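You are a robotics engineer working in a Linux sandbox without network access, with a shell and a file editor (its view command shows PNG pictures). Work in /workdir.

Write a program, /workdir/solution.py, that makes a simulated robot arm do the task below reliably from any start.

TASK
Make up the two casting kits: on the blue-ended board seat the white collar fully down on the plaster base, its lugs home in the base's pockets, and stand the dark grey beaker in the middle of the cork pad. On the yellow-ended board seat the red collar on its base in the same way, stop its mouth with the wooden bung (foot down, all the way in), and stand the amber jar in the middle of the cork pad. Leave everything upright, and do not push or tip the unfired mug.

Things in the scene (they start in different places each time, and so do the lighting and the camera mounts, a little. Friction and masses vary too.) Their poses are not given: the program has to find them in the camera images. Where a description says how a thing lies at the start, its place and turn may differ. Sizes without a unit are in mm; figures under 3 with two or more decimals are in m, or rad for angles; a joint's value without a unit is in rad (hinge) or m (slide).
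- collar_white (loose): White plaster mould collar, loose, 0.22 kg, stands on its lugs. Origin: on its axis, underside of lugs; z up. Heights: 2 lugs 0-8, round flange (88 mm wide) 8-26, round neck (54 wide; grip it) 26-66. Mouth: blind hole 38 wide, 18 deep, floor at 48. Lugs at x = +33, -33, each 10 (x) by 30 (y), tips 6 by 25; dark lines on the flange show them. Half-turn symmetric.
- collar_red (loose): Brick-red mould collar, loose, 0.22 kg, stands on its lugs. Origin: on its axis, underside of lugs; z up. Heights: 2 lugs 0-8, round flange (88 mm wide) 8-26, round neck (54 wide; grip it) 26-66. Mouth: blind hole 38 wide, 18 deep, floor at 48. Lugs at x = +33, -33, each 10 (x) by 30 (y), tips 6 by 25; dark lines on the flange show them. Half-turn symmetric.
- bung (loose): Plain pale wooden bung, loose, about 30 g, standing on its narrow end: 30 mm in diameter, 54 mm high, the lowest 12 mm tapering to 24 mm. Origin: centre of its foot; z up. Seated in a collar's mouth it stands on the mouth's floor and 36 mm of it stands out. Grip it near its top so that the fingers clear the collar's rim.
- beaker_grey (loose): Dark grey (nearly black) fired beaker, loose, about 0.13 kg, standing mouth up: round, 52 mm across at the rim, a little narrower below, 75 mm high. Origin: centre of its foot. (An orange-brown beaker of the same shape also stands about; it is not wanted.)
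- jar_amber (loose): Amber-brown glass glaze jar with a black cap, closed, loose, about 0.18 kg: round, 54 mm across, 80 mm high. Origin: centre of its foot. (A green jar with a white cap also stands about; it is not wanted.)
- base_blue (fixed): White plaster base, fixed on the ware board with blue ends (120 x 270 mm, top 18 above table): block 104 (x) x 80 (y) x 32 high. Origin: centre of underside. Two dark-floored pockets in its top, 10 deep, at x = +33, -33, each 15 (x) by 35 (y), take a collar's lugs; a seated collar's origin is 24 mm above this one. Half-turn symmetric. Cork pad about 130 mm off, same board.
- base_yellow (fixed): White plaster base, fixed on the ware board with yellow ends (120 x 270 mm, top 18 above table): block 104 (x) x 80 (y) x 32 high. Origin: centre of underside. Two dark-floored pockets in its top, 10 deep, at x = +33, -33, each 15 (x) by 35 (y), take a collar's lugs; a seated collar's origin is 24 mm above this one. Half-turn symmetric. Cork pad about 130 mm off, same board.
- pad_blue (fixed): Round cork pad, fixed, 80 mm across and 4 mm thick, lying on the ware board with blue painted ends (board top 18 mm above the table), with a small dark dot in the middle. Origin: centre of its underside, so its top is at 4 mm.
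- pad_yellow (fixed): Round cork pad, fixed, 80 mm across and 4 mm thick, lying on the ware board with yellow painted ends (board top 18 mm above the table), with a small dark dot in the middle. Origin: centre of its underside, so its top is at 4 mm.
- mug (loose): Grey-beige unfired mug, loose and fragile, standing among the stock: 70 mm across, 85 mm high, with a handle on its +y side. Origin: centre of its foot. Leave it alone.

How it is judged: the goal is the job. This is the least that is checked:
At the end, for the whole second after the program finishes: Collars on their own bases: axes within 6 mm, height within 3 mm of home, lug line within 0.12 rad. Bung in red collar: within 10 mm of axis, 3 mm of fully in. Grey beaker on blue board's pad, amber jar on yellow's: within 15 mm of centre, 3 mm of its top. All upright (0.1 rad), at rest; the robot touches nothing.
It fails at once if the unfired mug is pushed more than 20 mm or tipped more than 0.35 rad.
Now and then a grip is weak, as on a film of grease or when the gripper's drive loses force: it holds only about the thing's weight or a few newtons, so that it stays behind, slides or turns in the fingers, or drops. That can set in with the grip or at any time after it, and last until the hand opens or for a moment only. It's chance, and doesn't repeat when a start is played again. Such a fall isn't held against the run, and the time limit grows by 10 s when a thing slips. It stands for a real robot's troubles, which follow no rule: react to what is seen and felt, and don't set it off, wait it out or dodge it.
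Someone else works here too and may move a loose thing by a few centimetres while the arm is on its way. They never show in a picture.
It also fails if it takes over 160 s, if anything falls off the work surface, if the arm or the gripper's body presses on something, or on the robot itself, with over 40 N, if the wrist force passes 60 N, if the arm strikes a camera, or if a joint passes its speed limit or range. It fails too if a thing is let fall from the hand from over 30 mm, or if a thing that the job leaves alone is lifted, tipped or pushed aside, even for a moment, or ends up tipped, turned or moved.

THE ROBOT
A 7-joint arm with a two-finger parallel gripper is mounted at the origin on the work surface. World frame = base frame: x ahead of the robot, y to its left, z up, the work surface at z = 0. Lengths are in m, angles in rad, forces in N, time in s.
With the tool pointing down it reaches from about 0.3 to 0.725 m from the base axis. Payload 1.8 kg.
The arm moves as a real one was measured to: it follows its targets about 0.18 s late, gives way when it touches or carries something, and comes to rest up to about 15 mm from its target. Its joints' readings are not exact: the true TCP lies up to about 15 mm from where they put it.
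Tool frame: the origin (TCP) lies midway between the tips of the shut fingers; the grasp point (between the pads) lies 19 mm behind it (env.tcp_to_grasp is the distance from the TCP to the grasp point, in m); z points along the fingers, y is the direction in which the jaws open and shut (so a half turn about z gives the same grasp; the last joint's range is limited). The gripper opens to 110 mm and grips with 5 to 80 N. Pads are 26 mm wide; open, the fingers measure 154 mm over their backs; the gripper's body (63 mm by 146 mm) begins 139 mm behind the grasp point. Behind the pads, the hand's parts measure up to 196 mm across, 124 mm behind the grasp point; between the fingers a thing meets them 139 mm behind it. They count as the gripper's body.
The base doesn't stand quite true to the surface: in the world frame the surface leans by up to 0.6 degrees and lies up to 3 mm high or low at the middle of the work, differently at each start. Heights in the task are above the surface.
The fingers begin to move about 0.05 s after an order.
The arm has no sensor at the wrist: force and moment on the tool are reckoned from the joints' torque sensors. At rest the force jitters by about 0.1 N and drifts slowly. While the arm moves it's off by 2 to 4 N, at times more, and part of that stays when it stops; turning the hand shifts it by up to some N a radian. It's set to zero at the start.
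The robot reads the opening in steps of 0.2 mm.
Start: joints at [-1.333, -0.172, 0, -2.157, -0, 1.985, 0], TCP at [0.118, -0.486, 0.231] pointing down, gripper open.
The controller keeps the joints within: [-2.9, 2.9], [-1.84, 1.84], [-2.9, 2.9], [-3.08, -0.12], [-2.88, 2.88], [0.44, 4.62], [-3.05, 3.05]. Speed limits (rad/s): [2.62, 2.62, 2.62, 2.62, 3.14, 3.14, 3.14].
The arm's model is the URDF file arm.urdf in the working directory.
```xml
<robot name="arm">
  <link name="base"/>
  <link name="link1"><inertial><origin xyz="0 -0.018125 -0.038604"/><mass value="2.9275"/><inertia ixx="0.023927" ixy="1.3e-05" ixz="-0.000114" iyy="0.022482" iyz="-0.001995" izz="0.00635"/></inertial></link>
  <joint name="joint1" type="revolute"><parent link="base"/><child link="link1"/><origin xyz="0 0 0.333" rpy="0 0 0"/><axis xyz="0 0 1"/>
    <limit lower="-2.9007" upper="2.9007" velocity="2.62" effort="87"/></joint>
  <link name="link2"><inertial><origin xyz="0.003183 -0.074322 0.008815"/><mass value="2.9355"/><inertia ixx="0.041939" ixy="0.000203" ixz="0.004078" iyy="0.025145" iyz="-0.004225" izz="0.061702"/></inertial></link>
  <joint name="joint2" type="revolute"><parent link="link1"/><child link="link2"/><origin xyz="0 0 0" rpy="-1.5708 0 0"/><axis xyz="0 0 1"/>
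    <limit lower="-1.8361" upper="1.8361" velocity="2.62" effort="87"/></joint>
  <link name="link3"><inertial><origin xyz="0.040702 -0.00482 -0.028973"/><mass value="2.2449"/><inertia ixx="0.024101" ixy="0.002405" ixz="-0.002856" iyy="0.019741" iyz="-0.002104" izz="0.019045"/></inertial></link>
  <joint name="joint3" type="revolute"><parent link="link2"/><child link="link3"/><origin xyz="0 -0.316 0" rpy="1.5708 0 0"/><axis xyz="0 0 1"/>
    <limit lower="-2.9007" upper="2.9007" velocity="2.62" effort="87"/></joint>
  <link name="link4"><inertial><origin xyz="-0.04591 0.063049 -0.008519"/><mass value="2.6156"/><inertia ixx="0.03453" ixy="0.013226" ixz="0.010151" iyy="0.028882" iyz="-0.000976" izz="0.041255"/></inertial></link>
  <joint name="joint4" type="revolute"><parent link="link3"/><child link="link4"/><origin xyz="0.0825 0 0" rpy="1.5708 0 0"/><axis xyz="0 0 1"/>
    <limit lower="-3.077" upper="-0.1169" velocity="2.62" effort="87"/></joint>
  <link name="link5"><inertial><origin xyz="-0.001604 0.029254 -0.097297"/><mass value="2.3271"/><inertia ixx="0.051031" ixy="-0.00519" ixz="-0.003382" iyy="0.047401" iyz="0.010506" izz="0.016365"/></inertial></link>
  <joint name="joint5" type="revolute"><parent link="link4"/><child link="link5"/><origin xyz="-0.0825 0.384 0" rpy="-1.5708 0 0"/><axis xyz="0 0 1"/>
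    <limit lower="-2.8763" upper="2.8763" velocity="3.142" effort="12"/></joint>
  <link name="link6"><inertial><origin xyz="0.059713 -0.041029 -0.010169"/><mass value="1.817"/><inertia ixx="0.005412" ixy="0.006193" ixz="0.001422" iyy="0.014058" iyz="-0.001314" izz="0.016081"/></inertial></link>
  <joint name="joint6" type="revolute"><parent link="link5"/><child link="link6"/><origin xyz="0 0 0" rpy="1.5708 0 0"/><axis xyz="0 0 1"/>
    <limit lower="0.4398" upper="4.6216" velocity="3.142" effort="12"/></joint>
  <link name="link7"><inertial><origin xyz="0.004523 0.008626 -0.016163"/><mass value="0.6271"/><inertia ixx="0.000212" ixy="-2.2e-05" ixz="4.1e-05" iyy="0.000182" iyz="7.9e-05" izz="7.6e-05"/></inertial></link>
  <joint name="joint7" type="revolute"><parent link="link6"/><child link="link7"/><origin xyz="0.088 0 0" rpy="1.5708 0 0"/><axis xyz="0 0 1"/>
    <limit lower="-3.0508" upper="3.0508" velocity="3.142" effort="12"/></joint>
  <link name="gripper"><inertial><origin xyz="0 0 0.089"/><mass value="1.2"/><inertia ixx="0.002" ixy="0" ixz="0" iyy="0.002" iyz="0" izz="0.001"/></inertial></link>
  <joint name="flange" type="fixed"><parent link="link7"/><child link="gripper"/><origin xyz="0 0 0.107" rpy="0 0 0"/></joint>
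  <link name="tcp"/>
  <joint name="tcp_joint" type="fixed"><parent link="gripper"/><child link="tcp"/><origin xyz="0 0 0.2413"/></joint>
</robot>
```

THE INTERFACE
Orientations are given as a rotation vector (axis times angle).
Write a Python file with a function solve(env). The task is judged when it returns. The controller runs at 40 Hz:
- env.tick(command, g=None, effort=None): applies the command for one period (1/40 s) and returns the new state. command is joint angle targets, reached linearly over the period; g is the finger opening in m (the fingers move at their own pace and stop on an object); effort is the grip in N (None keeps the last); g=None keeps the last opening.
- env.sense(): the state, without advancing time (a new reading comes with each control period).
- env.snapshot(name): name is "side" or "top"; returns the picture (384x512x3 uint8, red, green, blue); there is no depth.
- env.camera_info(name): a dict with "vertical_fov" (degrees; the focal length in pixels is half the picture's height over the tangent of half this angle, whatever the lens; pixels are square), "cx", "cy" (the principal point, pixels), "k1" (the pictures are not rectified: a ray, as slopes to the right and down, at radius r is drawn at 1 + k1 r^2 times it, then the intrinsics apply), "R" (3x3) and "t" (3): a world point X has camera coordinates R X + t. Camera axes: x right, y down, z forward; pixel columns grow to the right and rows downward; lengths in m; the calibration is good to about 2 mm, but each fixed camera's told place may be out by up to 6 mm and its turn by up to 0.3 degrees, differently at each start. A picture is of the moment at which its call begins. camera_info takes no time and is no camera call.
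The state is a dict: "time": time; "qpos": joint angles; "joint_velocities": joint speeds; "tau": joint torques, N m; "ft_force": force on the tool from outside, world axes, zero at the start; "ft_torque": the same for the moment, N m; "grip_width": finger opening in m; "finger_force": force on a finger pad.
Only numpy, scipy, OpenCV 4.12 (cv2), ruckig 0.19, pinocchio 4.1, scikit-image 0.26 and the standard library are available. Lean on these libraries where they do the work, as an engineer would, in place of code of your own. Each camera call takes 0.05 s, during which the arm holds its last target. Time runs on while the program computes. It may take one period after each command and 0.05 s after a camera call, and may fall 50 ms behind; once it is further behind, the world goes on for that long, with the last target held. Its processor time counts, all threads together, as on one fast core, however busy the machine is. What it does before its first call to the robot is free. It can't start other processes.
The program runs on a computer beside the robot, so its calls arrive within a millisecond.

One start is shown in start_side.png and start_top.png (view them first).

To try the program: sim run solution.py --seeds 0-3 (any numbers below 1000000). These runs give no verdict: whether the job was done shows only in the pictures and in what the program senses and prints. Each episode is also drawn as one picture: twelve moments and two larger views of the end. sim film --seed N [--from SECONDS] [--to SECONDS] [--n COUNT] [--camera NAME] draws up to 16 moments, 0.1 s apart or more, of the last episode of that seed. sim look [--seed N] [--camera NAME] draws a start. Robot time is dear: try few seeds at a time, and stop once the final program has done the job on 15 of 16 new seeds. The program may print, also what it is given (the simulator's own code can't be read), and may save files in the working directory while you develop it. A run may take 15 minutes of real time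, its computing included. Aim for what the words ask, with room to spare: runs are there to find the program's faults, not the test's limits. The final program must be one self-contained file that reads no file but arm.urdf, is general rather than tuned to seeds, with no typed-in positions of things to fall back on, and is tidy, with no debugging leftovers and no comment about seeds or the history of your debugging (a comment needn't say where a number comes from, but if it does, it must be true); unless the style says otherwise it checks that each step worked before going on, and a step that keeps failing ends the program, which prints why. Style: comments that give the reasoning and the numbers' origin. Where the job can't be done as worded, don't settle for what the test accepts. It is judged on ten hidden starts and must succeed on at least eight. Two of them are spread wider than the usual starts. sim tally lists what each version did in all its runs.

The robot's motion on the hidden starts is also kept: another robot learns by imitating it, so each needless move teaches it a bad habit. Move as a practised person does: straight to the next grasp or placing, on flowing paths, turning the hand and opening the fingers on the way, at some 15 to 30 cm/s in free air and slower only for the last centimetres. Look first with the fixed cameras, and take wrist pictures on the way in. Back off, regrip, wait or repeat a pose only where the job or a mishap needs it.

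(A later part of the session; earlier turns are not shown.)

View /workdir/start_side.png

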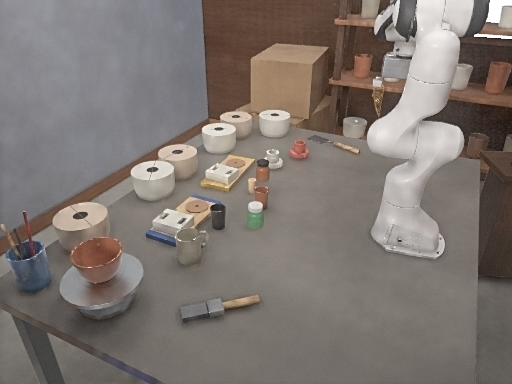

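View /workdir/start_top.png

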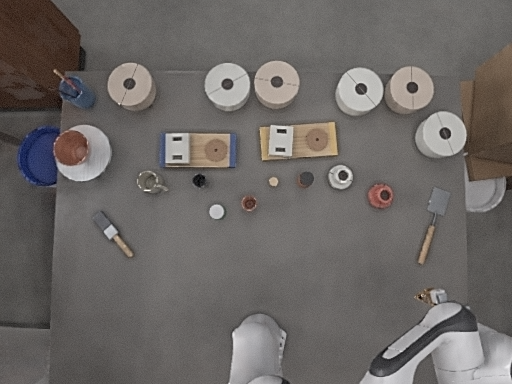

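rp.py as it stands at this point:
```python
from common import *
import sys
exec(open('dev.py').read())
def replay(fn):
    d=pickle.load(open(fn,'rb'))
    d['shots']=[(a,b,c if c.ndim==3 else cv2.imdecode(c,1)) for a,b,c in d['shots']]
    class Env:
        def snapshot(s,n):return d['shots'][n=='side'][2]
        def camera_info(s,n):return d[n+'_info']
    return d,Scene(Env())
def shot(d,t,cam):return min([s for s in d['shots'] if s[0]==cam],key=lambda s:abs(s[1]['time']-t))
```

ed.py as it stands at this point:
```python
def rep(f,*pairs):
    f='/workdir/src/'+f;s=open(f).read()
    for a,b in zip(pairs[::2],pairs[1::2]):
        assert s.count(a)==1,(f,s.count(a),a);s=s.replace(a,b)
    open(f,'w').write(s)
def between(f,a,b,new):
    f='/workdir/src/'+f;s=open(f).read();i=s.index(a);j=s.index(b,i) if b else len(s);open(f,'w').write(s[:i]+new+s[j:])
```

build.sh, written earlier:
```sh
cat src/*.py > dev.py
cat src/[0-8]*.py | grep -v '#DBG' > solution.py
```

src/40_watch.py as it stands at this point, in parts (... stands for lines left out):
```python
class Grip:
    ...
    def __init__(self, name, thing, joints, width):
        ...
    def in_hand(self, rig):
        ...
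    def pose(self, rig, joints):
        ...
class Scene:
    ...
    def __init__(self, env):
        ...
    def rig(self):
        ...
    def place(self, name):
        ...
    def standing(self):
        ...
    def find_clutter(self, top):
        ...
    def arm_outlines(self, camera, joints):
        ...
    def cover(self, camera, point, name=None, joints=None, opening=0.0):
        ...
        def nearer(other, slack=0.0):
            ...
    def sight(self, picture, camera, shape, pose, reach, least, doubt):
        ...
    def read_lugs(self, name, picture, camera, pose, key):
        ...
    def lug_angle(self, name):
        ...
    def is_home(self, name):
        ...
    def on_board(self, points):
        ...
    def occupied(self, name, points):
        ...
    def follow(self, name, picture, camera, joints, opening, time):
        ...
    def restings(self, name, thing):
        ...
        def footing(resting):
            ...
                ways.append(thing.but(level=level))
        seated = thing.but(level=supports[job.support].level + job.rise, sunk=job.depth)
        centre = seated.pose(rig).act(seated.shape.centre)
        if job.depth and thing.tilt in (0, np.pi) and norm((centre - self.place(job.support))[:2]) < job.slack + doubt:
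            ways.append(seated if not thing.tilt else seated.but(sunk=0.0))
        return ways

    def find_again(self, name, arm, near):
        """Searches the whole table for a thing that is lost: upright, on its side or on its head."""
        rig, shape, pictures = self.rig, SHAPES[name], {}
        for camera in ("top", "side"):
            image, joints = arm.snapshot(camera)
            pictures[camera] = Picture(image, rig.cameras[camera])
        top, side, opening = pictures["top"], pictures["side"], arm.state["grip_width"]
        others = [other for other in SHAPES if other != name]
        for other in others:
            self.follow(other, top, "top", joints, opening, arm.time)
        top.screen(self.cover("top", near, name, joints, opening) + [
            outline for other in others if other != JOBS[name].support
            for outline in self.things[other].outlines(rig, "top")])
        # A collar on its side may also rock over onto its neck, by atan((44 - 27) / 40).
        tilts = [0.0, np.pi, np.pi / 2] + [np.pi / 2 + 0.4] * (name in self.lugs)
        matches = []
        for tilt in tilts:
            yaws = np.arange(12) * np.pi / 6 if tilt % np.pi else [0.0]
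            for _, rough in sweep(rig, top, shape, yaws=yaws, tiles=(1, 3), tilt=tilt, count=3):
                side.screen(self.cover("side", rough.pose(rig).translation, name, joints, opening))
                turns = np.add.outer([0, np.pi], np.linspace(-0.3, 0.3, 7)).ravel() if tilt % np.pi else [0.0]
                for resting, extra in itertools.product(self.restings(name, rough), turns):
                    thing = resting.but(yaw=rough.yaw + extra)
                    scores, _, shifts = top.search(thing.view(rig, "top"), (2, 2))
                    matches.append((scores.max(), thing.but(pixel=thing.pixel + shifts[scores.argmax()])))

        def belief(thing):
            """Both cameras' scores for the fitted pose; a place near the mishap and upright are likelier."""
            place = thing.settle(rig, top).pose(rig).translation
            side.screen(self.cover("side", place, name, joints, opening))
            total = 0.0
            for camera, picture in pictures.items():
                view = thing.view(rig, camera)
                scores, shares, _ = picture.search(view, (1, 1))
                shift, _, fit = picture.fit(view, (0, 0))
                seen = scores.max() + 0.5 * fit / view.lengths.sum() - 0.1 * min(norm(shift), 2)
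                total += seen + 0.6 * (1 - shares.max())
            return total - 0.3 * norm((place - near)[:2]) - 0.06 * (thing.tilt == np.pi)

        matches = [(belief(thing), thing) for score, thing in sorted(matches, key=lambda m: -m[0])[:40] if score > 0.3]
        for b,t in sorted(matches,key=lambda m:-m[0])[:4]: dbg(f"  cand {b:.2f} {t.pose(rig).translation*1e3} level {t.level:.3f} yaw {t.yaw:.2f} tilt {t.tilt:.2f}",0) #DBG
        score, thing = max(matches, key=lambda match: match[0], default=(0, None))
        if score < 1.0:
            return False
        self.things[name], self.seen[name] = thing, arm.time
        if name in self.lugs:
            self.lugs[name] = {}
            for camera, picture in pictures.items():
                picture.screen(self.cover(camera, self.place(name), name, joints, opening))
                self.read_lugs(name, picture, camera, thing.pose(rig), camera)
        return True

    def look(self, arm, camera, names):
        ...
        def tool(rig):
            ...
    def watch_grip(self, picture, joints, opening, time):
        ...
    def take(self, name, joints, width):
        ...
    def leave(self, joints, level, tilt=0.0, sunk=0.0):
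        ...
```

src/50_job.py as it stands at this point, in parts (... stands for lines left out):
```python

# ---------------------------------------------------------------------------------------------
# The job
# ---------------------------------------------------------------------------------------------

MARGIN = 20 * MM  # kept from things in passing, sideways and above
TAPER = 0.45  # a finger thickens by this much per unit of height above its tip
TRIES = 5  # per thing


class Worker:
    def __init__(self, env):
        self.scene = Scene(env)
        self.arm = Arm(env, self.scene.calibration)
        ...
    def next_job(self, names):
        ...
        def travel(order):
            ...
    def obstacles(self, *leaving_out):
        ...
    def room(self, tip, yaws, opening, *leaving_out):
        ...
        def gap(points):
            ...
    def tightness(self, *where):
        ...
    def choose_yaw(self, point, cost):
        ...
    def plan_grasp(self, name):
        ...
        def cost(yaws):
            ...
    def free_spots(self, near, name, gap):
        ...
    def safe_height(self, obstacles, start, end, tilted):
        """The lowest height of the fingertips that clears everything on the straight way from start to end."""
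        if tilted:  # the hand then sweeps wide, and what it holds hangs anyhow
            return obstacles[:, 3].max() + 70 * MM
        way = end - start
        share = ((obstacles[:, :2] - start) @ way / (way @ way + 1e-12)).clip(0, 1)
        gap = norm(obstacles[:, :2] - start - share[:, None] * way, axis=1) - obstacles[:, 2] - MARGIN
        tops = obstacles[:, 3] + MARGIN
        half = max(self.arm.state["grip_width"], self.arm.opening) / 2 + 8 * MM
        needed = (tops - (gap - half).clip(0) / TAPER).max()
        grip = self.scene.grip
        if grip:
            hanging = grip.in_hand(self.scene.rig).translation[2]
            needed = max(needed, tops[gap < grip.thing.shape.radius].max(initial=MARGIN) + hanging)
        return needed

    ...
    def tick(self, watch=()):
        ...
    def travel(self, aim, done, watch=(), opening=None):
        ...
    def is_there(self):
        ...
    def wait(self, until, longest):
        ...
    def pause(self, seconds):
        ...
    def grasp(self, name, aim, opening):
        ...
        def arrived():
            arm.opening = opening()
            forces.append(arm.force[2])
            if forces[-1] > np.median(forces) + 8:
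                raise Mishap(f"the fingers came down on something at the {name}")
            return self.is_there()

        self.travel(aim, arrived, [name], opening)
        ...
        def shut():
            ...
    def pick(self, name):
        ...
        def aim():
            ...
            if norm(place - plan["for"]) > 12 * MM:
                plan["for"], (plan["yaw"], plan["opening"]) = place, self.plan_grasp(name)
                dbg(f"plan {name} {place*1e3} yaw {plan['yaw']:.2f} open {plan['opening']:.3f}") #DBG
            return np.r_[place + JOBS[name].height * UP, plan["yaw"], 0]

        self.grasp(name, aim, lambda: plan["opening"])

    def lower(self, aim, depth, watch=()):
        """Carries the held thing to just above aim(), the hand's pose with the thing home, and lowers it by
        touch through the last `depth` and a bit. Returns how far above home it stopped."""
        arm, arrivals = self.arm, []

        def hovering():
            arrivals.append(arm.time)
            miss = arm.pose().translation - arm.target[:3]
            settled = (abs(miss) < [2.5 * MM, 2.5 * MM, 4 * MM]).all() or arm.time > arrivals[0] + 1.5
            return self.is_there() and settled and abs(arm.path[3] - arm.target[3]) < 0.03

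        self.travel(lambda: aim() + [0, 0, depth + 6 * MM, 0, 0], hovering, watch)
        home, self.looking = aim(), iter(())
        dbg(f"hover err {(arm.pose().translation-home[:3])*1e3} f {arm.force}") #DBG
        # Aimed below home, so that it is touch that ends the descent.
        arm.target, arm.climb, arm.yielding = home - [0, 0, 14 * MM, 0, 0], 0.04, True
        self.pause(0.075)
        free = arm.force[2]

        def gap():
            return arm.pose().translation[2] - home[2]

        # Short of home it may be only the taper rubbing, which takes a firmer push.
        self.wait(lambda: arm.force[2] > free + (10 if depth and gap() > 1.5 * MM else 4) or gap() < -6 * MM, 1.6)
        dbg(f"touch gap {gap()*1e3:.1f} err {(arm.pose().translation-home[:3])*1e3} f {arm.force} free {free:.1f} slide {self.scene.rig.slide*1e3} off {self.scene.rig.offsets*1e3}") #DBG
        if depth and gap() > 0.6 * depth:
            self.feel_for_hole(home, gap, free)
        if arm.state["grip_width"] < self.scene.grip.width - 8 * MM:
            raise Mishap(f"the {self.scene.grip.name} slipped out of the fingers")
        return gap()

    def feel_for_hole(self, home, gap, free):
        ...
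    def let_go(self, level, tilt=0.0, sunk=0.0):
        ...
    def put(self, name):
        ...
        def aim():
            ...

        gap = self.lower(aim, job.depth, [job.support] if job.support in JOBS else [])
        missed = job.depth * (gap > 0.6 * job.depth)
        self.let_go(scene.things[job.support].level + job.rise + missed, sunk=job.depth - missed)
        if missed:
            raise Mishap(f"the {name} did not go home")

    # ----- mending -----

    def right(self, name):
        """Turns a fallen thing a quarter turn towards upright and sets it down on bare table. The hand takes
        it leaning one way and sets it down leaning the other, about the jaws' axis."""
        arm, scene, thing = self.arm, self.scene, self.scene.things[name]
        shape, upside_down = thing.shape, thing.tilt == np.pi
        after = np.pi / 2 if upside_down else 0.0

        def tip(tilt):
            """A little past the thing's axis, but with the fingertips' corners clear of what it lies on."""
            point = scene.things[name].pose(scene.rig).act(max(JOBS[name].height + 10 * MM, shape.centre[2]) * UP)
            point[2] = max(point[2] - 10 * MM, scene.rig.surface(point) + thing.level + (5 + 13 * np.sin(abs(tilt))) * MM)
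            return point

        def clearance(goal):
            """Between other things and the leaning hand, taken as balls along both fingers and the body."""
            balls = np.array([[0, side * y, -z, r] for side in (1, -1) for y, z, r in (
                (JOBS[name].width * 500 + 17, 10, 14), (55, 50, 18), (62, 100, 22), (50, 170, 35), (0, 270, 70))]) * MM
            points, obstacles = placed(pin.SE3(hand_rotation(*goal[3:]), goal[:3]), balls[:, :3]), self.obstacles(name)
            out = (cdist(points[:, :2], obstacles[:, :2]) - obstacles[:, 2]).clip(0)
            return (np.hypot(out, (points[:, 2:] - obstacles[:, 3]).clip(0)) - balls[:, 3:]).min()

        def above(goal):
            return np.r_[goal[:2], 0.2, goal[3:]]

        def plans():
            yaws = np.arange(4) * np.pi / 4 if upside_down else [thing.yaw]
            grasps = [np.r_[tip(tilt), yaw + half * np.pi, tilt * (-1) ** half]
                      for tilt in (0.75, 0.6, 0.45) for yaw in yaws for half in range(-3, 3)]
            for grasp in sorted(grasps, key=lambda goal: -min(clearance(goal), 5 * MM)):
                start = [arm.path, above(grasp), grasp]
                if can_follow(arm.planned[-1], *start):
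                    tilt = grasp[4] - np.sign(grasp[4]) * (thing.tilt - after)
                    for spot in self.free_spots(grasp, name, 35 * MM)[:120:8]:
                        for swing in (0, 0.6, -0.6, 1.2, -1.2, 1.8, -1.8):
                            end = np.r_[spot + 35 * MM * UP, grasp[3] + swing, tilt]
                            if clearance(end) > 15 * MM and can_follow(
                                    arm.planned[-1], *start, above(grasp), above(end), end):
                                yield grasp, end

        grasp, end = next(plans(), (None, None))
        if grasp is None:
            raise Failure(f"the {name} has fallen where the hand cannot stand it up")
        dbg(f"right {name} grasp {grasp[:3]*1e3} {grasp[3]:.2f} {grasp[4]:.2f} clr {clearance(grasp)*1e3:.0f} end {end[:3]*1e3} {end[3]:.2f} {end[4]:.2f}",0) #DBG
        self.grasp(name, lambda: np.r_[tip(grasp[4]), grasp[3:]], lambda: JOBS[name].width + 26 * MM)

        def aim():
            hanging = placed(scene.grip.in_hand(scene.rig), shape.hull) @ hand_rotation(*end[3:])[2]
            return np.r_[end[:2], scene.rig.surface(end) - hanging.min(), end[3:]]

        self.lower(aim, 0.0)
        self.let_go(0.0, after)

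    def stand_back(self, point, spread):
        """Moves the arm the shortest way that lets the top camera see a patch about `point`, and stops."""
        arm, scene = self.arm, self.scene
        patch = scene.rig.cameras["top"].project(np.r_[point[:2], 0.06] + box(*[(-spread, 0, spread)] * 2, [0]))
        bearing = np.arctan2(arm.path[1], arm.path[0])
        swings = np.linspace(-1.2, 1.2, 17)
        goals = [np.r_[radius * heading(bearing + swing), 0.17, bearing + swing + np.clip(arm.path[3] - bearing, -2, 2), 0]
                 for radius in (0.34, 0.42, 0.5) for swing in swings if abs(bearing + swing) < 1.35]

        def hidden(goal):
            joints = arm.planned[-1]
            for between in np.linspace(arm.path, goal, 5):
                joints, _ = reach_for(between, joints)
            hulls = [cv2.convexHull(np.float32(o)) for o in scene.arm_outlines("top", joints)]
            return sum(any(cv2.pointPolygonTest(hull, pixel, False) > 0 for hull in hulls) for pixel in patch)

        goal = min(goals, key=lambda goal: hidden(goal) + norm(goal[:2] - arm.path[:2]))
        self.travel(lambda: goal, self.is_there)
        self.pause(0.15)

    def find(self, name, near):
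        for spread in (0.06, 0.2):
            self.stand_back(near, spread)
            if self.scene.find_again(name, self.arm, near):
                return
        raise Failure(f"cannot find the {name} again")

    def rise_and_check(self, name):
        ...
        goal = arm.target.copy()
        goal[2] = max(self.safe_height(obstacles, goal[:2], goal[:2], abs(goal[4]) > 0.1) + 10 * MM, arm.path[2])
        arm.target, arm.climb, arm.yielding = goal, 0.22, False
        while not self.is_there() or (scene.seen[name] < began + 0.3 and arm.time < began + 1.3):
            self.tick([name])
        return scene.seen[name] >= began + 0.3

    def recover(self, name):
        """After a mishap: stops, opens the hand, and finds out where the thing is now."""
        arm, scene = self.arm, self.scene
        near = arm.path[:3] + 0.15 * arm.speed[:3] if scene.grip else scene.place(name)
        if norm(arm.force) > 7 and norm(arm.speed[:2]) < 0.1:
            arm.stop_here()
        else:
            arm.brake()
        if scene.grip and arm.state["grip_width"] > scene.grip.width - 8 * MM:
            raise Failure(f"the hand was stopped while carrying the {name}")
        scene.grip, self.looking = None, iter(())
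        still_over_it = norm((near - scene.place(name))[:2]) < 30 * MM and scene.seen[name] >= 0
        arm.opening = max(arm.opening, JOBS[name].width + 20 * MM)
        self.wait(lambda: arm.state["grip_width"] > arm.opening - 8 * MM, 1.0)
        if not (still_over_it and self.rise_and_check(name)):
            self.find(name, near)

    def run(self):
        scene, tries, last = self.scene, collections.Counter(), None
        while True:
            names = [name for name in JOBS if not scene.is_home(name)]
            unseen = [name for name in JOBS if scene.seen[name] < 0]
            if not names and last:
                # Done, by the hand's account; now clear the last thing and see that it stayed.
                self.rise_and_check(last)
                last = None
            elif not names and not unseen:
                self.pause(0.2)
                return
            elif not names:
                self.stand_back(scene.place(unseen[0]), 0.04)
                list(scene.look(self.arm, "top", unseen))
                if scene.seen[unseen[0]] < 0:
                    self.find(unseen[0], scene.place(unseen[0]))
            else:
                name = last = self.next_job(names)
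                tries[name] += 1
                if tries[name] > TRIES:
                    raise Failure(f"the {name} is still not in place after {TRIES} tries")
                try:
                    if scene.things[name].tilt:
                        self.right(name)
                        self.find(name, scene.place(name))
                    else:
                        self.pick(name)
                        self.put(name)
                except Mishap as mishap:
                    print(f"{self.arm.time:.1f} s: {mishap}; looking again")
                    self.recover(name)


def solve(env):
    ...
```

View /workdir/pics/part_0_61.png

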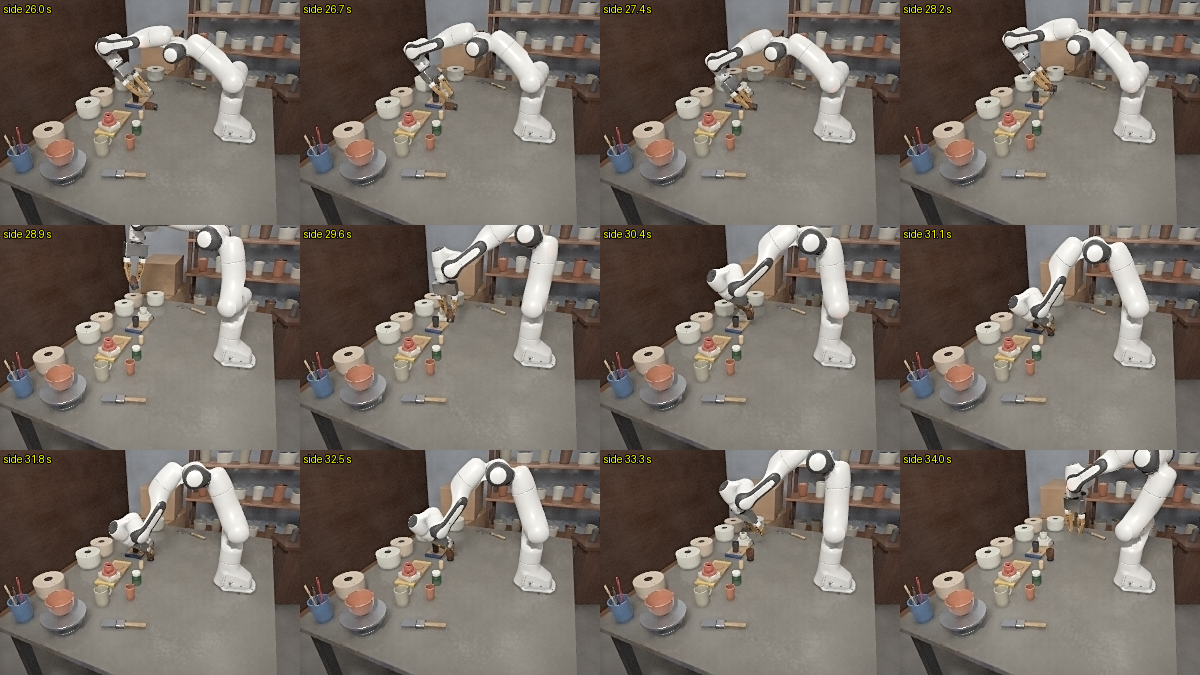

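```bash
cd /workdir; cat > t10.py <<'E'
from rp import *
dbg=lambda m,l=0:print(m)
out=[]
d,sc=replay('data/run_1799221997476814676.pkl')
for t in(13.0,14.5):
    a,b=shot(d,t,'top'),shot(d,t,'side');print(a[1]['time'],b[1]['time'])
    p=Picture(a[2],sc.rig.cameras['top']);p.screen(sc.cover('top',np.zeros(3),'jar_amber',a[1]['qpos'],.07));im=a[2].copy();im[...,2][p.clear==0]=200
    out+=[crop(im,[],sc.rig.cameras['top'].project(np.array([.51,-.1,0])),55,5),crop(b[2],[],sc.rig.cameras['side'].project(np.array([.51,-.1,0])),55,5)]
sheet(out,4)
E
python3 t10.py
```

View /workdir/a.png

```text
13.0083 13.0833
14.4833 14.5583
```

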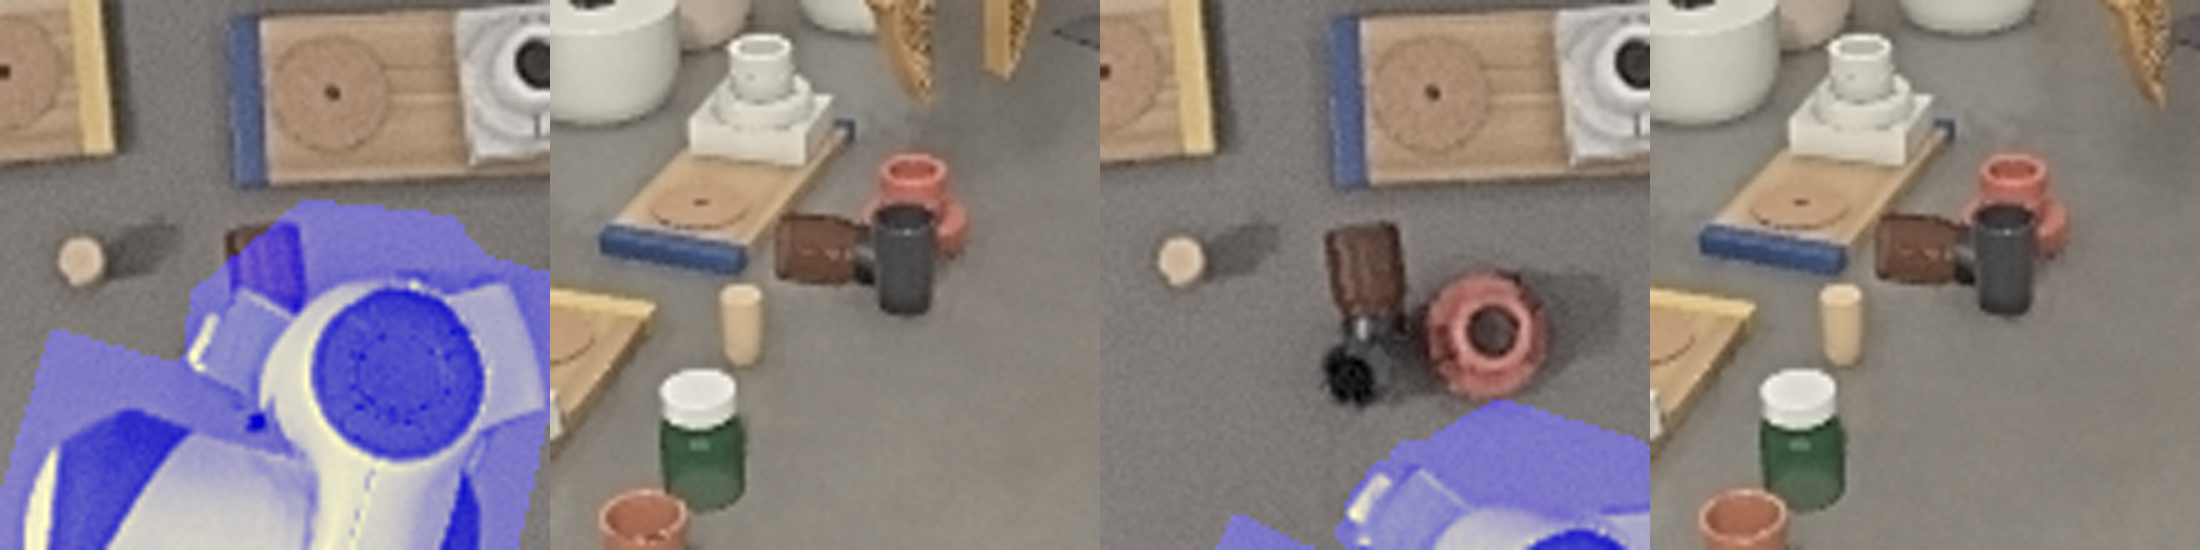

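```bash
cd /workdir; python3 - <<'E'
from ed import *
between('40_watch.py','        matches = []\n        for tilt in tilts','        def belief','''        sites, matches = [], []
        for tilt in tilts:
            yaws = np.arange(8) * np.pi / 4 if tilt % np.pi else [0.0]
            for _, rough in sweep(rig, top, shape, yaws=yaws, tiles=(1, 3), tilt=tilt, count=3):
                if all(norm(rough.pixel - site.pixel) > 6 for site in sites):
                    sites.append(rough)
        for site, tilt in itertools.product(sites, tilts):
            for yaw in np.arange(24) * np.pi / 12 if tilt % np.pi else [0.0]:
                thing = site.but(yaw=yaw, tilt=tilt)
                scores, _, shifts = top.search(thing.view(rig, "top"), (8, 8))
                matches.append((scores.max(), thing.but(pixel=thing.pixel + shifts[scores.argmax()])))
        matches.sort(key=lambda match: -match[0])
        # The best few of each attitude go on to be judged by both cameras, at each height they might rest.
        ways = [resting for tilt in tilts for _, thing in [m for m in matches if m[1].tilt == tilt][:10 if tilt % np.pi else 3]
                for resting in self.restings(name, thing)]

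''')
rep('40_watch.py','''        matches = [(belief(thing), thing) for score, thing in sorted(matches, key=lambda m: -m[0])[:40] if score > 0.3]''','''        matches = [(belief(thing), thing) for thing in ways]''',
'def find_again(self, name, arm, near):','def find_again(self, name, arm, near, least):','if score < 1.0:','if score < least:',
'''upright, on its side or on its head."""''','''upright, on its side or on its head.
        Returns whether a match scored at least `least`; a plain view in both cameras gives about 2."""''',
'''            place = thing.settle(rig, top).pose(rig).translation
''','''            place = thing.settle(rig, top).pose(rig).act(shape.centre)
''')
rep('50_job.py','''        for spread in (0.06, 0.2):
            self.stand_back(near, spread)
            if self.scene.find_again(name, self.arm, near):''','''        for spread, least in ((0.1, 1.35), (0.25, 1.1)):
            self.stand_back(near, spread)
            if self.scene.find_again(name, self.arm, near, least):''',
'box(*[(-spread, 0, spread)] * 2, [0])','box(*[np.linspace(-spread, spread, 5)] * 2, [0])','return sum(any(','return 0.2 * sum(any(',
'TRIES = 5  # per thing','TRIES = 7  # per thing; standing a fallen thing up takes one or two of them\nWEAK = 15.0  # finger force, of the 40 N ordered, below which a grip cannot be trusted to carry',
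'''        if tilted:  # the hand then sweeps wide, and what it holds hangs anyhow
            return obstacles[:, 3].max() + 70 * MM
        way''','''        way''',
'''        half = max(self''','''        if tilted:  # the hand then sweeps wide, and what it holds may hang by half its length
            return tops[gap < 0.12].max(initial=40 * MM) + (50 * MM if self.scene.grip else 12 * MM)
        half = max(self''',
'''            if forces[-1] > np.median(forces) + 8:
                raise Mishap(f"the fingers came down on something at the {name}")
''','''            if forces[-1] > np.median(forces) + 8:
                if arm.pose().translation[2] > arm.target[2] + 8 * MM:
                    raise Mishap(f"the fingers came down on something at the {name}")
                arm.stop_here()
''')
between('50_job.py','    def put(','    # ----- mending','''    def refuge(self, name, destination):
        """Where to set down a thing that the grip is failing on, as (place, level): back where it came from
        or on bare table, whichever is nearer. None if its destination is as near."""
        arm, scene = self.arm, self.scene
        stop = arm.path[:3] + 0.2 * arm.speed[:3]
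        choices = [(scene.place(name), scene.things[name].level), (destination, None)]
        choices += [(spot, 0.0) for spot in self.free_spots(stop, name, 25 * MM)[:1]]
        # A head start for the two places known to take the thing, and most for the one that ends the job.
        distances = [norm((place - stop)[:2]) - start for (place, _), start in zip(choices, (20 * MM, 50 * MM, 0))]
        place, level = choices[np.argmin(distances)]
        dbg(f"weak {arm.state['finger_force']:.1f} refuge {place*1e3} {level} from {arm.path[:3]*1e3}",0) #DBG
        return None if level is None else (place, level)

    def put(self, name):
        """Carries the held thing home. While the grip feels weak it makes for a refuge instead, and if the
        grip has not come back by then, the thing is set down there to be taken afresh."""
        arm, scene, job = self.arm, self.scene, JOBS[name]
        there = scene.place(job.support) + (job.rise + job.height) * UP
        yaw, weak, refuge = arm.path[3], False, None
        if name not in scene.lugs:
            yaw = self.choose_yaw(there, lambda yaws: self.tightness(there, yaws, job.width + 20 * MM, job.support))

        def aim():
            nonlocal yaw, weak, refuge
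            held, home = scene.grip.in_hand(scene.rig), scene.place(job.support) + job.rise * UP
            if weak != (arm.state["finger_force"] < WEAK):
                weak = not weak
                refuge = self.refuge(name, home) if weak else None
            if refuge:
                return np.r_[refuge[0] - hand_rotation(arm.path[3], 0) @ held.translation, arm.path[3], 0], 0.0
            if name in scene.lugs:
                lug = hand_rotation(yaw, 0) @ held.rotation @ turn(scene.lug_angle(name))[:, 0]
                yaw += wrap_half(scene.things[job.support].yaw - np.arctan2(lug[1], lug[0]))
                twist = yaw - np.arctan2(there[1], there[0])
                yaw -= np.pi * np.sign(twist) * (abs(twist) > 2.7)  # the wrist's range ends at 3.05
            return np.r_[home - hand_rotation(yaw, 0) @ held.translation, yaw, 0], job.depth

        gap = self.lower(aim, [job.support] if job.support in JOBS else [])
        if refuge:
            self.let_go(refuge[1])
            raise Mishap(f"the grip on the {name} went weak")
        missed = job.depth * (gap > 0.6 * job.depth)
        self.let_go(scene.things[job.support].level + job.rise + missed, sunk=job.depth - missed)
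        if missed:
            raise Mishap(f"the {name} did not go home")

''')
rep('50_job.py','''    def lower(self, aim, depth, watch=()):
        """Carries the held thing to just above aim(), the hand's pose with the thing home, and lowers it by
        touch through the last `depth` and a bit. Returns how far above home it stopped."""
        arm, arrivals = self.arm, []
''','''    def lower(self, aim, watch=()):
        """aim() gives the hand's pose with the held thing home, and the depth of the hole it goes in. Carries
        it to just above that and lowers it the rest by touch. Returns how far above home it stopped."""
        arm, arrivals, home, depth = self.arm, [], None, None

        def above():
            nonlocal home, depth
            home, depth = aim()
            return home + [0, 0, depth + 6 * MM, 0, 0]
''','''        self.travel(lambda: aim() + [0, 0, depth + 6 * MM, 0, 0], hovering, watch)
        home, self.looking = aim(), iter(())''','''        self.travel(above, hovering, watch)
        self.looking = iter(())''',
'''            return self.is_there() and settled and abs(arm.path[3] - arm.target[3]) < 0.03''','''            # A thing that has slid down in the fingers lands early.
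            landed = arm.force[2] > np.median(forces) + 10
            return landed or (self.is_there() and settled and abs(arm.path[3] - arm.target[3]) < 0.03)''',
'arm, arrivals, home, depth = self.arm, [], None, None','arm, arrivals, forces, home, depth = self.arm, [], [], None, None',
'            arrivals.append(arm.time)\n','            arrivals.append(arm.time)\n            forces.append(arm.force[2])\n',
'        free = arm.force[2]\n','        free = min(arm.force[2], np.median(forces) + 3)\n')
between('50_job.py','    def right(','    def stand_back','''    def tip_on_fallen(self, name, tilt):
        """Where the fingertips go on a fallen thing: a little past its axis, but with their corners clear of
        what it lies on."""
        thing, rig = self.scene.things[name], self.scene.rig
        point = thing.pose(rig).act(max(JOBS[name].height + 10 * MM, thing.shape.centre[2]) * UP)
        point[2] = max(point[2] - 10 * MM, rig.surface(point) + thing.level + (6 + 13 * np.sin(abs(tilt))) * MM)
        return point

    def plan_righting(self, name):
        """The hand's poses for taking a fallen thing and setting it down, and its tilt after that.

        The hand takes it leaning one way about the jaws' axis and sets it down leaning the other, a quarter
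        turn in all. If the arm cannot reach that, the thing is first laid somewhere handier."""
        arm, scene, thing = self.arm, self.scene, self.scene.things[name]
        half = JOBS[name].width / MM / 2 + 13
        # The open hand as balls (x, y, z, radius): three along each finger, two for the body, one for the wrist.
        balls = np.array([[0, side * y, -z, radius] for side in (1, -1) for y, z, radius in (
            (half + 4, 10, 12), (half + 12, 50, 16), (half + 20, 100, 22), (50, 170, 35), (0, 270, 70))]) * MM
        ware = scene.clutter[(abs(scene.clutter - [0.35, 0]) > [0.38, 0.52]).any(1)][::4]  # at the table's edges
        obstacles = np.vstack([self.obstacles(name), np.c_[ware, np.tile([5 * MM, 0.11], (len(ware), 1))]])

        def clearance(goal):
            points = placed(pin.SE3(hand_rotation(*goal[3:]), goal[:3]), balls[:, :3])
            out = (cdist(points[:, :2], obstacles[:, :2]) - obstacles[:, 2]).clip(0)
            return (np.hypot(out, (points[:, 2:] - obstacles[:, 3]).clip(0)) - balls[:, 3:]).min()

        def above(goal):
            return np.r_[goal[:2], 0.17, goal[3:]]

        upside_down = thing.tilt == np.pi
        yaws = np.arange(4) * np.pi / 4 if upside_down else [thing.yaw]
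        for tilts, after in (((0.75, 0.6, 0.45), np.pi / 2 * upside_down), ((0.0,), thing.tilt)):
            grasps = [np.r_[self.tip_on_fallen(name, tilt), yaw + turns * np.pi, tilt * (-1) ** turns]
                      for tilt in tilts for yaw in yaws for turns in range(-3, 3)]
            for grasp in sorted(grasps, key=lambda goal: (-min(clearance(goal), 5 * MM), abs(goal[3] - arm.path[3]) > 2)):
                if (grasp[4] and clearance(grasp) < -3 * MM) or not can_follow(arm.planned[-1], arm.path, above(grasp), grasp):
                    continue
                near = grasp if grasp[4] else 0.45 * grasp / norm(grasp[:2])
                for spot in self.free_spots(near, name, 35 * MM if grasp[4] else 70 * MM)[:120:8]:
                    across = wrap_half(np.arctan2(spot[1], spot[0]) + np.pi / 2 - grasp[3])
                    for swing in (0, 0.6, -0.6, 1.2, -1.2, 1.8, -1.8) if grasp[4] else (across,):
                        end = np.r_[spot + 35 * MM * UP, grasp[3] + swing, grasp[4] - np.sign(grasp[4]) * (thing.tilt - after)]
                        if clearance(end) > 15 * MM and can_follow(arm.planned[-1], arm.path, above(grasp), above(end), end):
                            return grasp, end, after
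        raise Failure(f"the {name} has fallen where the hand cannot stand it up")

    def right(self, name):
        """Takes a fallen thing one step nearer to standing upright on bare table."""
        scene = self.scene
        grasp, end, after = self.plan_righting(name)
        dbg(f"right {name} grasp {grasp[:3]*1e3} {grasp[3]:.2f} {grasp[4]:.2f} end {end[:3]*1e3} {end[3]:.2f} {end[4]:.2f}",0) #DBG
        self.grasp(name, lambda: np.r_[self.tip_on_fallen(name, grasp[4]), grasp[3:]], lambda: JOBS[name].width + 26 * MM)

        def aim():
            hanging = placed(scene.grip.in_hand(scene.rig), SHAPES[name].hull) @ hand_rotation(*end[3:])[2]
            return np.r_[end[:2], scene.rig.surface(end) - hanging.min(), end[3:]], 0.0

        self.lower(aim)
        self.let_go(0.0, after)

''')
between('50_job.py','    def recover(','    def run(','''    def recover(self, name, again):
        """After a mishap: stops, opens the hand, and finds out where the thing is now. A look from the side
        will do if it can hardly have gone anywhere, unless things have gone wrong with it `again`."""
        arm, scene = self.arm, self.scene
        near = arm.path[:3] + 0.15 * arm.speed[:3] if scene.grip else scene.place(name)
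        if scene.grip and arm.state["grip_width"] > scene.grip.width - 8 * MM:
            raise Failure(f"the hand was stopped while carrying the {name}")
        if scene.grip:
            arm.brake()
        else:
            arm.stop_here()
        scene.grip, self.looking = None, iter(())
        arm.opening = max(arm.opening, JOBS[name].width + 20 * MM)
        self.wait(lambda: arm.state["grip_width"] > arm.opening - 8 * MM, 1.0)
        on_table = not scene.things[name].level and not scene.things[name].tilt
        if again or not on_table or norm((near - scene.place(name))[:2]) > 90 * MM or not self.rise_and_check(name):
            self.find(name, near)

''')
rep('50_job.py','''            self.let_go(refuge[1])
            raise Mishap(f"the grip on the {name} went weak")
''','''            print(f"{arm.time:.1f} s: the grip on the {name} went weak; set it down to take it afresh")
            self.let_go(refuge[1])
            return
''','self.recover(name)','self.recover(name, again=tries[name] > 2)')
E
cat > t10.py <<'E'
from rp import *
import re
dbg=lambda m,l=0:print(m)
for f,ts in[('1799221997476814676',[(14.5,'jar_amber',(.6,-.2))])]:
  d,sc=replay('data/run_%s.pkl'%f)
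  for t,n,near in ts:
    class A:
        time=t;state=shot(d,t,'top')[1]
        def snapshot(s,c):x=shot(d,t,c);return x[2],x[1]['qpos']
    t0=time.process_time();sc.find_again(n,A(),np.r_[near,0],1);print(time.process_time()-t0)
E
echo "{'bung':.9,'beaker_grey':.9,'collar_red':1.0}" > fault; sh build.sh; OMP_NUM_THREADS=1 python3 t10.py; sim run dev.py --seeds 60,64-66 | cut -c1-250 | grep -v drawn
```

```text
seed 60: stopped at 39.42 s: the force at the wrist passed 60 N (39.42 s, 3.75 s of it while the program computed)
  peaks (forces smoothed over 0.04 s; joint_speed as a share of its limit): {'wrist_N': 68.7, 'joint_speed': 0.71}
  printed:
    9.19 weak 0.0 refuge [685.2 144.8  40.5] None from [642.5 100.1 113.7]
    9.27 FAULT collar_red at [660.  118.1 104.3] v [155.9 161.7 -61.7]
    9.4 s: the collar_red slipped out of the fingers; looking again
    11.27   cand 1.79 [569.3 148.9  48.7] level 0.000 yaw 2.88 tilt 1.97
    11.27   cand 1.79 [569.3 148.9  48.7] level 0.000 yaw 2.88 tilt 1.97
    11.27   cand 1.79 [569.3 148.8  48.7] level 0.000 yaw 2.88 tilt 1.97
    11.27   cand 1.79 [569.3 148.8  48.7] level 0.000 yaw 2.88 tilt 1.97
    16.95 right collar_red grasp [531.1 159.3  22.1] -0.26 -0.45 end [300.  160.   32.9] 0.34 1.52
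    26.23   cand 1.74 [315.5 166.4  -1.7] level 0.000 yaw 0.00 tilt 0.00
    26.23   cand 1.74 [315.5 166.4  -1.7] level 0.000 yaw 0.00 tilt 0.00
    26.23   cand 1.74 [315.5 166.4  -1.7] level 0.000 yaw 0.00 tilt 0.00
    26.23   cand 1.28 [315.5 163.9  64.8] level 0.000 yaw 0.00 tilt 3.14
    35.52 weak 0.6 refuge [682.4 145.6  89. ] None from [581.1 245.6 151.6]
    35.52 FAULT bung at [586.1 240.7 151.6] v [ 199.2 -196.7    0. ]
    35.7 s: the bung slipped out of the fingers; looking again
    37.73   cand 1.95 [629.8 408.4  14.5] level 0.000 yaw 6.02 tilt 1.57
    37.73   cand 1.82 [627.9 401.8  14.5] level 0.000 yaw 0.00 tilt 1.57
    37.73   cand 1.76 [681.8 400.7  14.5] level 0.000 yaw 3.14 tilt 1.57
    37.73   cand 1.64 [682.3 394.8  14.5] level 0.000 yaw 2.88 tilt 1.57
    37.73 right bung grasp [663.6 399.3   5.6] 2.88 -0.00 end [580.  340.   34.2] 2.10 -0.00
    38.23 bung moved by [ 4.4 29.1  0.1] top sc 0.84 here 0.13 share 1.00
    38.60 bung moved by [-0.5 14.1  0. ] side sc 0.81 here 0.31 share 1.00
    39.4 s: the hand ran into something; looking again
    Exception ignored in: <_io.TextIOWrapper mode='rw' encoding='UTF-8'>
    Traceback (most recent call last):
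    BrokenPipeError: [Errno 32] Broken pipe
seed 64: ran (84.24 s, 6.02 s of it while the program computed)
  peaks (forces smoothed over 0.04 s; joint_speed as a share of its limit): {'wrist_N': 14.68, 'joint_speed': 0.6}; upsets: ['collar_white was moved 25 mm at 10.9 s']
  printed:
    4.38 weak 0.4 refuge [528.1 -78.5  -2.2] 0.0 from [ 505.5 -129.7  102.3]
    4.47 FAULT collar_red at [518.1 -98.5 102.4] v [ 84.3 233.8  -1.9]
    4.6 s: the collar_red slipped out of the fingers; looking again
    6.47   cand 1.88 [530.4 -85.5  -2. ] level 0.000 yaw 0.00 tilt 0.00
    6.47   cand 1.88 [530.4 -85.5  -2. ] level 0.000 yaw 0.00 tilt 0.00
    6.47   cand 1.88 [530.4 -85.5  -2. ] level 0.000 yaw 0.00 tilt 0.00
    6.47   cand 1.26 [528.8 -84.6  64.5] level 0.000 yaw 0.00 tilt 3.14
    12.19 collar_white moved by [24.3 -4.9 -0.2] side sc 0.72 here 0.17 share 1.00
    21.49 weak 0.6 refuge [560.   80.   -2.6] 0.0 from [574.9  32.9 156. ]
    21.49 FAULT bung at [577.7  39.3 158.6] v [113.7 255.5 111.1]
    21.6 s: the bung slipped out of the fingers; looking again
    23.22   cand 2.17 [521.2  88.4  12.8] level 0.000 yaw 1.83 tilt 1.57
    23.22   cand 2.10 [507.5 140.7  12.8] level 0.000 yaw 4.97 tilt 1.57
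    23.22   cand 1.89 [516.6  87.2  12.7] level 0.000 yaw 1.57 tilt 1.57
    23.22   cand 1.86 [513.4 141.5  12.8] level 0.000 yaw 4.71 tilt 1.57
    24.27 bung moved by [-22.8  -4.2   0.2] top sc 0.94 here 0.22 share 1.00
    27.80 right bung grasp [489.2 117.7   3.6] 1.83 0.00 end [400.  240.   33.4] 2.11 0.00
    29.5 s: the fingers came down on something at the bung; looking again
    30.52 mug moved by [-7.7 -3.1  0.1] top sc 0.49 here 0.49 share 1.00
    30.95   cand 2.18 [500.1  84.4  12.6] level 0.000 yaw 1.83 tilt 1.57
    30.95   cand 2.10 [486.3 136.8  12.6] level 0.000 yaw 4.97 tilt 1.57
    30.95   cand 1.91 [495.6  83.5  12.5] level 0.000 yaw 1.57 tilt 1.57
    30.95   cand 1.90 [494.7 137.8  12.6] level 0.000 yaw 4.71 tilt 1.57
    31.40 beaker_grey moved by [-4.5 -3.6  0. ] side sc 0.94 here 0.83 share 1.00
    34.00 weak 4.2 refuge [540.   40.   -2.8] 0.0 from [579.7 149.  158.4]
    34.00 FAULT beaker_grey at [582.7 142.6 158.4] v [ 116.7 -254.5   -1.9]
    34.1 s: the beaker_grey slipped out of the fingers; looking again
    35.80   cand 1.46 [549.1 112.8  22.6] level 0.000 yaw 1.57 tilt 1.57
    35.80   cand 1.46 [549.1 112.8  22.6] level 0.000 yaw 1.57 tilt 1.57
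    35.80   cand 1.03 [551.2 163.1  72.9] level 0.000 yaw 0.00 tilt 3.14
    35.80   cand 1.00 [598.6 164.4  22.5] level 0.000 yaw 3.14 tilt 1.57
    35.80 right bung grasp [491.2 117.8   3.8] 1.83 0.00 end [420.  240.   33.5] 2.09 0.00
    39.58 beaker_grey moved by [-22.6  -1.8   0.2] top sc 0.65 here 0.56 share 0.86
    39.61 mug moved by [-14.9  -4.8   0.1] top sc 0.60 here 0.31 share 1.00
    41.96   cand 2.06 [437.2 208.7  13.5] level 0.000 yaw 2.09 tilt 1.57
    41.96   cand 2.06 [437.3 208.7  13.5] level 0.000 yaw 2.09 tilt 1.57
    41.96   cand 1.97 [410.  256.4  13.5] level 0.000 yaw 5.24 tilt 1.57
    41.96   cand 1.97 [410.  256.4  13.5] level 0.000 yaw 5.24 tilt 1.57
    41.96 right bung grasp [419.7 239.   13.4] 2.09 0.75 end [419.7 239.   33.6] 2.69 -0.82
    47.31 beaker_grey moved by [ 11.9 -11.   -0.1] top sc 0.80 here 0.71 share 0.64
    50.86   cand 2.01 [416.1 237.1  -1.7] level 0.000 yaw 0.00 tilt 0.00
    50.86   cand 1.65 [416.4 240.6  52.3] level 0.000 yaw 0.00 tilt 3.14
    50.86   cand 1.23 [ 670.  -116.6   29.2] level 0.018 yaw 3.14 tilt 1.57
    50.86   cand 1.21 [ 628.8 -152.1   29.3] level 0.018 yaw 1.31 tilt 1.57
    55.64 right beaker_grey grasp [543.4 162.1  12.2] 1.57 0.75 end [520.  160.   32.2] 2.17 -0.82
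    58.4 s: the fingers shut to 57 mm at the beaker_grey; looking again
    60.62   cand 1.86 [571.5 123.6  22.4] level 0.000 yaw 2.09 tilt 1.57
    60.62   cand 1.86 [571.5 123.6  22.4] level 0.000 yaw 2.09 tilt 1.57
    60.62   cand 1.62 [530.2 186.8  22.4] level 0.000 yaw 5.24 tilt 1.57
    60.62   cand 1.62 [530.2 186.8  22.4] level 0.000 yaw 5.24 tilt 1.57
    60.62 right beaker_grey grasp [545.5 168.6  12.4] 2.09 0.75 end [520.  160.   32.5] 2.69 -0.82
    68.28 beaker_grey moved by [-6.1  2.8  0.1] side sc 0.93 here 0.93 share 0.77
    70.12   cand 1.84 [519.8 163.2  72.8] level 0.000 yaw 0.00 tilt 3.14
    70.12   cand 1.83 [519.6 162.9  -2.7] level 0.000 yaw 0.00 tilt 0.00
    70.12   cand 1.83 [519.9 163.1  72.8] level 0.000 yaw 0.00 tilt 3.14
    70.12   cand 1.81 [519.6 162.8  -2.7] level 0.000 yaw 0.00 tilt 0.00
    70.12 right beaker_grey grasp [519.8 163.2  12.2] 1.57 0.75 end [519.8 163.2  32.3] 2.17 -0.82
    73.1 s: the fingers shut to 41 mm at the beaker_grey; looking again
    75.23   cand 2.00 [521.6 163.1  -2.6] level 0.000 yaw 0.00 tilt 0.00
    75.23   cand 1.97 [521.9 163.3  -2.6] level 0.000 yaw 0.00 tilt 0.00
    75.23   cand 1.93 [521.6 163.9  72.9] level 0.000 yaw 0.00 tilt 3.14
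    75.23   cand 1.93 [521.6 163.9  72.9] level 0.000 yaw 0.00 tilt 3.14
    80.34 DONE
    82.37 END hite [0.4 3.7](0.9) _red [-4.3 -2.6](0.5) bung [-1.4  0.2](0.6) grey [ 0.4 -1.1](0.5) mber [-2.4  0.6](0.6)
    file run_1799222410796951105.pkl
seed 65: ran (24.62 s, 3.39 s of it while the program computed)
  peaks (forces smoothed over 0.04 s; joint_speed as a share of its limit): {'wrist_N': 22.57, 'joint_speed': 0.6}; upsets: ['collar_white was moved 23 mm at 2.3 s']
  printed:
    2.48 collar_white moved by [15.8 15.6 -0. ] side sc 0.74 here 0.41 share 0.81
    14.57 weak 0.0 refuge [646.  120.9  39. ] None from [636.4 135.7 147. ]
    14.57 FAULT collar_red at [641.5 128.1 138.2] v [  53.2  -79.5 -145.3]
    14.8 s: the collar_red slipped out of the fingers; looking again
    16.62   cand 0.55 [652.8 241.2  86. ] level 0.023 yaw 0.00 tilt 3.14
    16.62   cand 0.45 [414.2 194.4  47.1] level 0.000 yaw 1.83 tilt 1.97
    16.62   cand 0.45 [414.2 194.4  47.1] level 0.000 yaw 1.83 tilt 1.97
    16.62   cand 0.42 [422.1 202.8  47.1] level 0.000 yaw 2.36 tilt 1.97
    19.07   cand 0.47 [318.1 352.9  -3.6] level 0.000 yaw 0.00 tilt 0.00
    19.07   cand 0.44 [337.  325.6  47. ] level 0.000 yaw 2.09 tilt 1.97
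    19.07   cand 0.43 [337.  325.5  47. ] level 0.000 yaw 2.09 tilt 1.97
    19.07   cand 0.42 [318.3 353.   -3.6] level 0.000 yaw 0.00 tilt 0.00
    19.07 STOPPED cannot find the collar_red again
    19.07 DONE
    23.12 END hite [-2.2  2.7](0.8) _red [-136.9  197.5](-0.1) bung [-122.6 -493.2](0.9) grey [-196.2  278.9](0.8) mber [-1.7  3.6](0.6)
    file run_1799222265747892554.pkl
seed 66: ran (54.08 s, 3.33 s of it while the program computed)
  peaks (forces smoothed over 0.04 s; joint_speed as a share of its limit): {'wrist_N': 12.55, 'joint_speed': 0.64}; upsets: ['collar_white was moved 17 mm at 1.6 s']
  printed:
    1.79 collar_white moved by [  9.6 -14.5  -0.1] top sc 0.96 here 0.59 share 1.00
    4.19 weak 0.6 refuge [ 629.4 -310.5   18.6] None from [ 623.8 -312.1   76.4]
    4.19 FAULT beaker_grey at [ 625.6 -311.4   74.9] v [ 61.3  23.6 -63.7]
    13.27 spiral 17.3 gap 2.0 landed 5.2 at [ 0.3 -1.9  2. ] f [1.4 5.9 2.9]
    22.02 weak 2.7 refuge [573.5 144.2  -1. ] 0.0 from [531.9 181.6 136.5]
    22.12 FAULT collar_red at [556.4 158.5 134.6] v [ 178.4 -173.3  -46.9]
    22.3 s: the collar_red slipped out of the fingers; looking again
    24.12   cand 1.87 [529.9 137.6  -0.8] level 0.000 yaw 0.00 tilt 0.00
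    24.12   cand 1.87 [529.9 137.6  -0.8] level 0.000 yaw 0.00 tilt 0.00
    24.12   cand 1.50 [528.5 128.7  -0.9] level 0.000 yaw 0.00 tilt 0.00
    24.12   cand 1.28 [522.1 136.1  65.7] level 0.000 yaw 0.00 tilt 3.14
    33.42 weak 4.6 refuge [600.  140.   -0.8] 0.0 from [614.4 194.4 151.7]
    33.42 FAULT bung at [617.6 188.1 151.7] v [ 125.2 -250.1   -1.9]
    33.6 s: the bung slipped out of the fingers; looking again
    35.34   cand 2.41 [503.4 102.7  14.3] level 0.000 yaw 0.52 tilt 1.57
    35.34   cand 2.41 [503.4 102.7  14.3] level 0.000 yaw 0.52 tilt 1.57
    35.34   cand 2.32 [550.6 129.4  14.3] level 0.000 yaw 3.67 tilt 1.57
    35.34   cand 2.32 [550.6 129.4  14.3] level 0.000 yaw 3.67 tilt 1.57
    35.34 right bung grasp [533.7 120.2  12.6] 0.52 0.60 end [580.  100.   34.1] -1.28 -0.97
    40.13 jar_green moved by [10.1  4.4  0. ] top sc 1.00 here 0.86 share 0.96
    44.76   cand 2.28 [578.9  99.7  -1. ] level 0.000 yaw 0.00 tilt 0.00
    44.76   cand 1.89 [581.4 101.2  53. ] level 0.000 yaw 0.00 tilt 3.14
    44.76   cand 1.31 [737.2  71.   32. ] level 0.018 yaw 1.57 tilt 1.57
    44.76   cand 1.23 [740.8  86.6  32.1] level 0.018 yaw 1.83 tilt 1.57
    49.98 DONE
    52.31 END hite [-0.5  0. ](0.8) _red [-2.5  2.5](0.6) bung [-0.9 -0.9](0.8) grey [-1.8  0.1](0.5) mber [-1.1  1.2](0.7)
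    file run_1799222319728513933.pkl
4 run
Traceback (most recent call last):
  File "/workdir/t10.py", line 10, in <module>
    t0=time.process_time();sc.find_again(n,A(),np.r_[near,0],1);print(time.process_time()-t0)
                           ~~~~~~~~~~~~~^^^^^^^^^^^^^^^^^^^^^^^
  File "<string>", line 877, in find_again
  File "<string>", line 830, in follow
  File "<string>", line 1504, in dbg
NameError: name 'REC' is not defined. Did you mean: 'Rec'?
```

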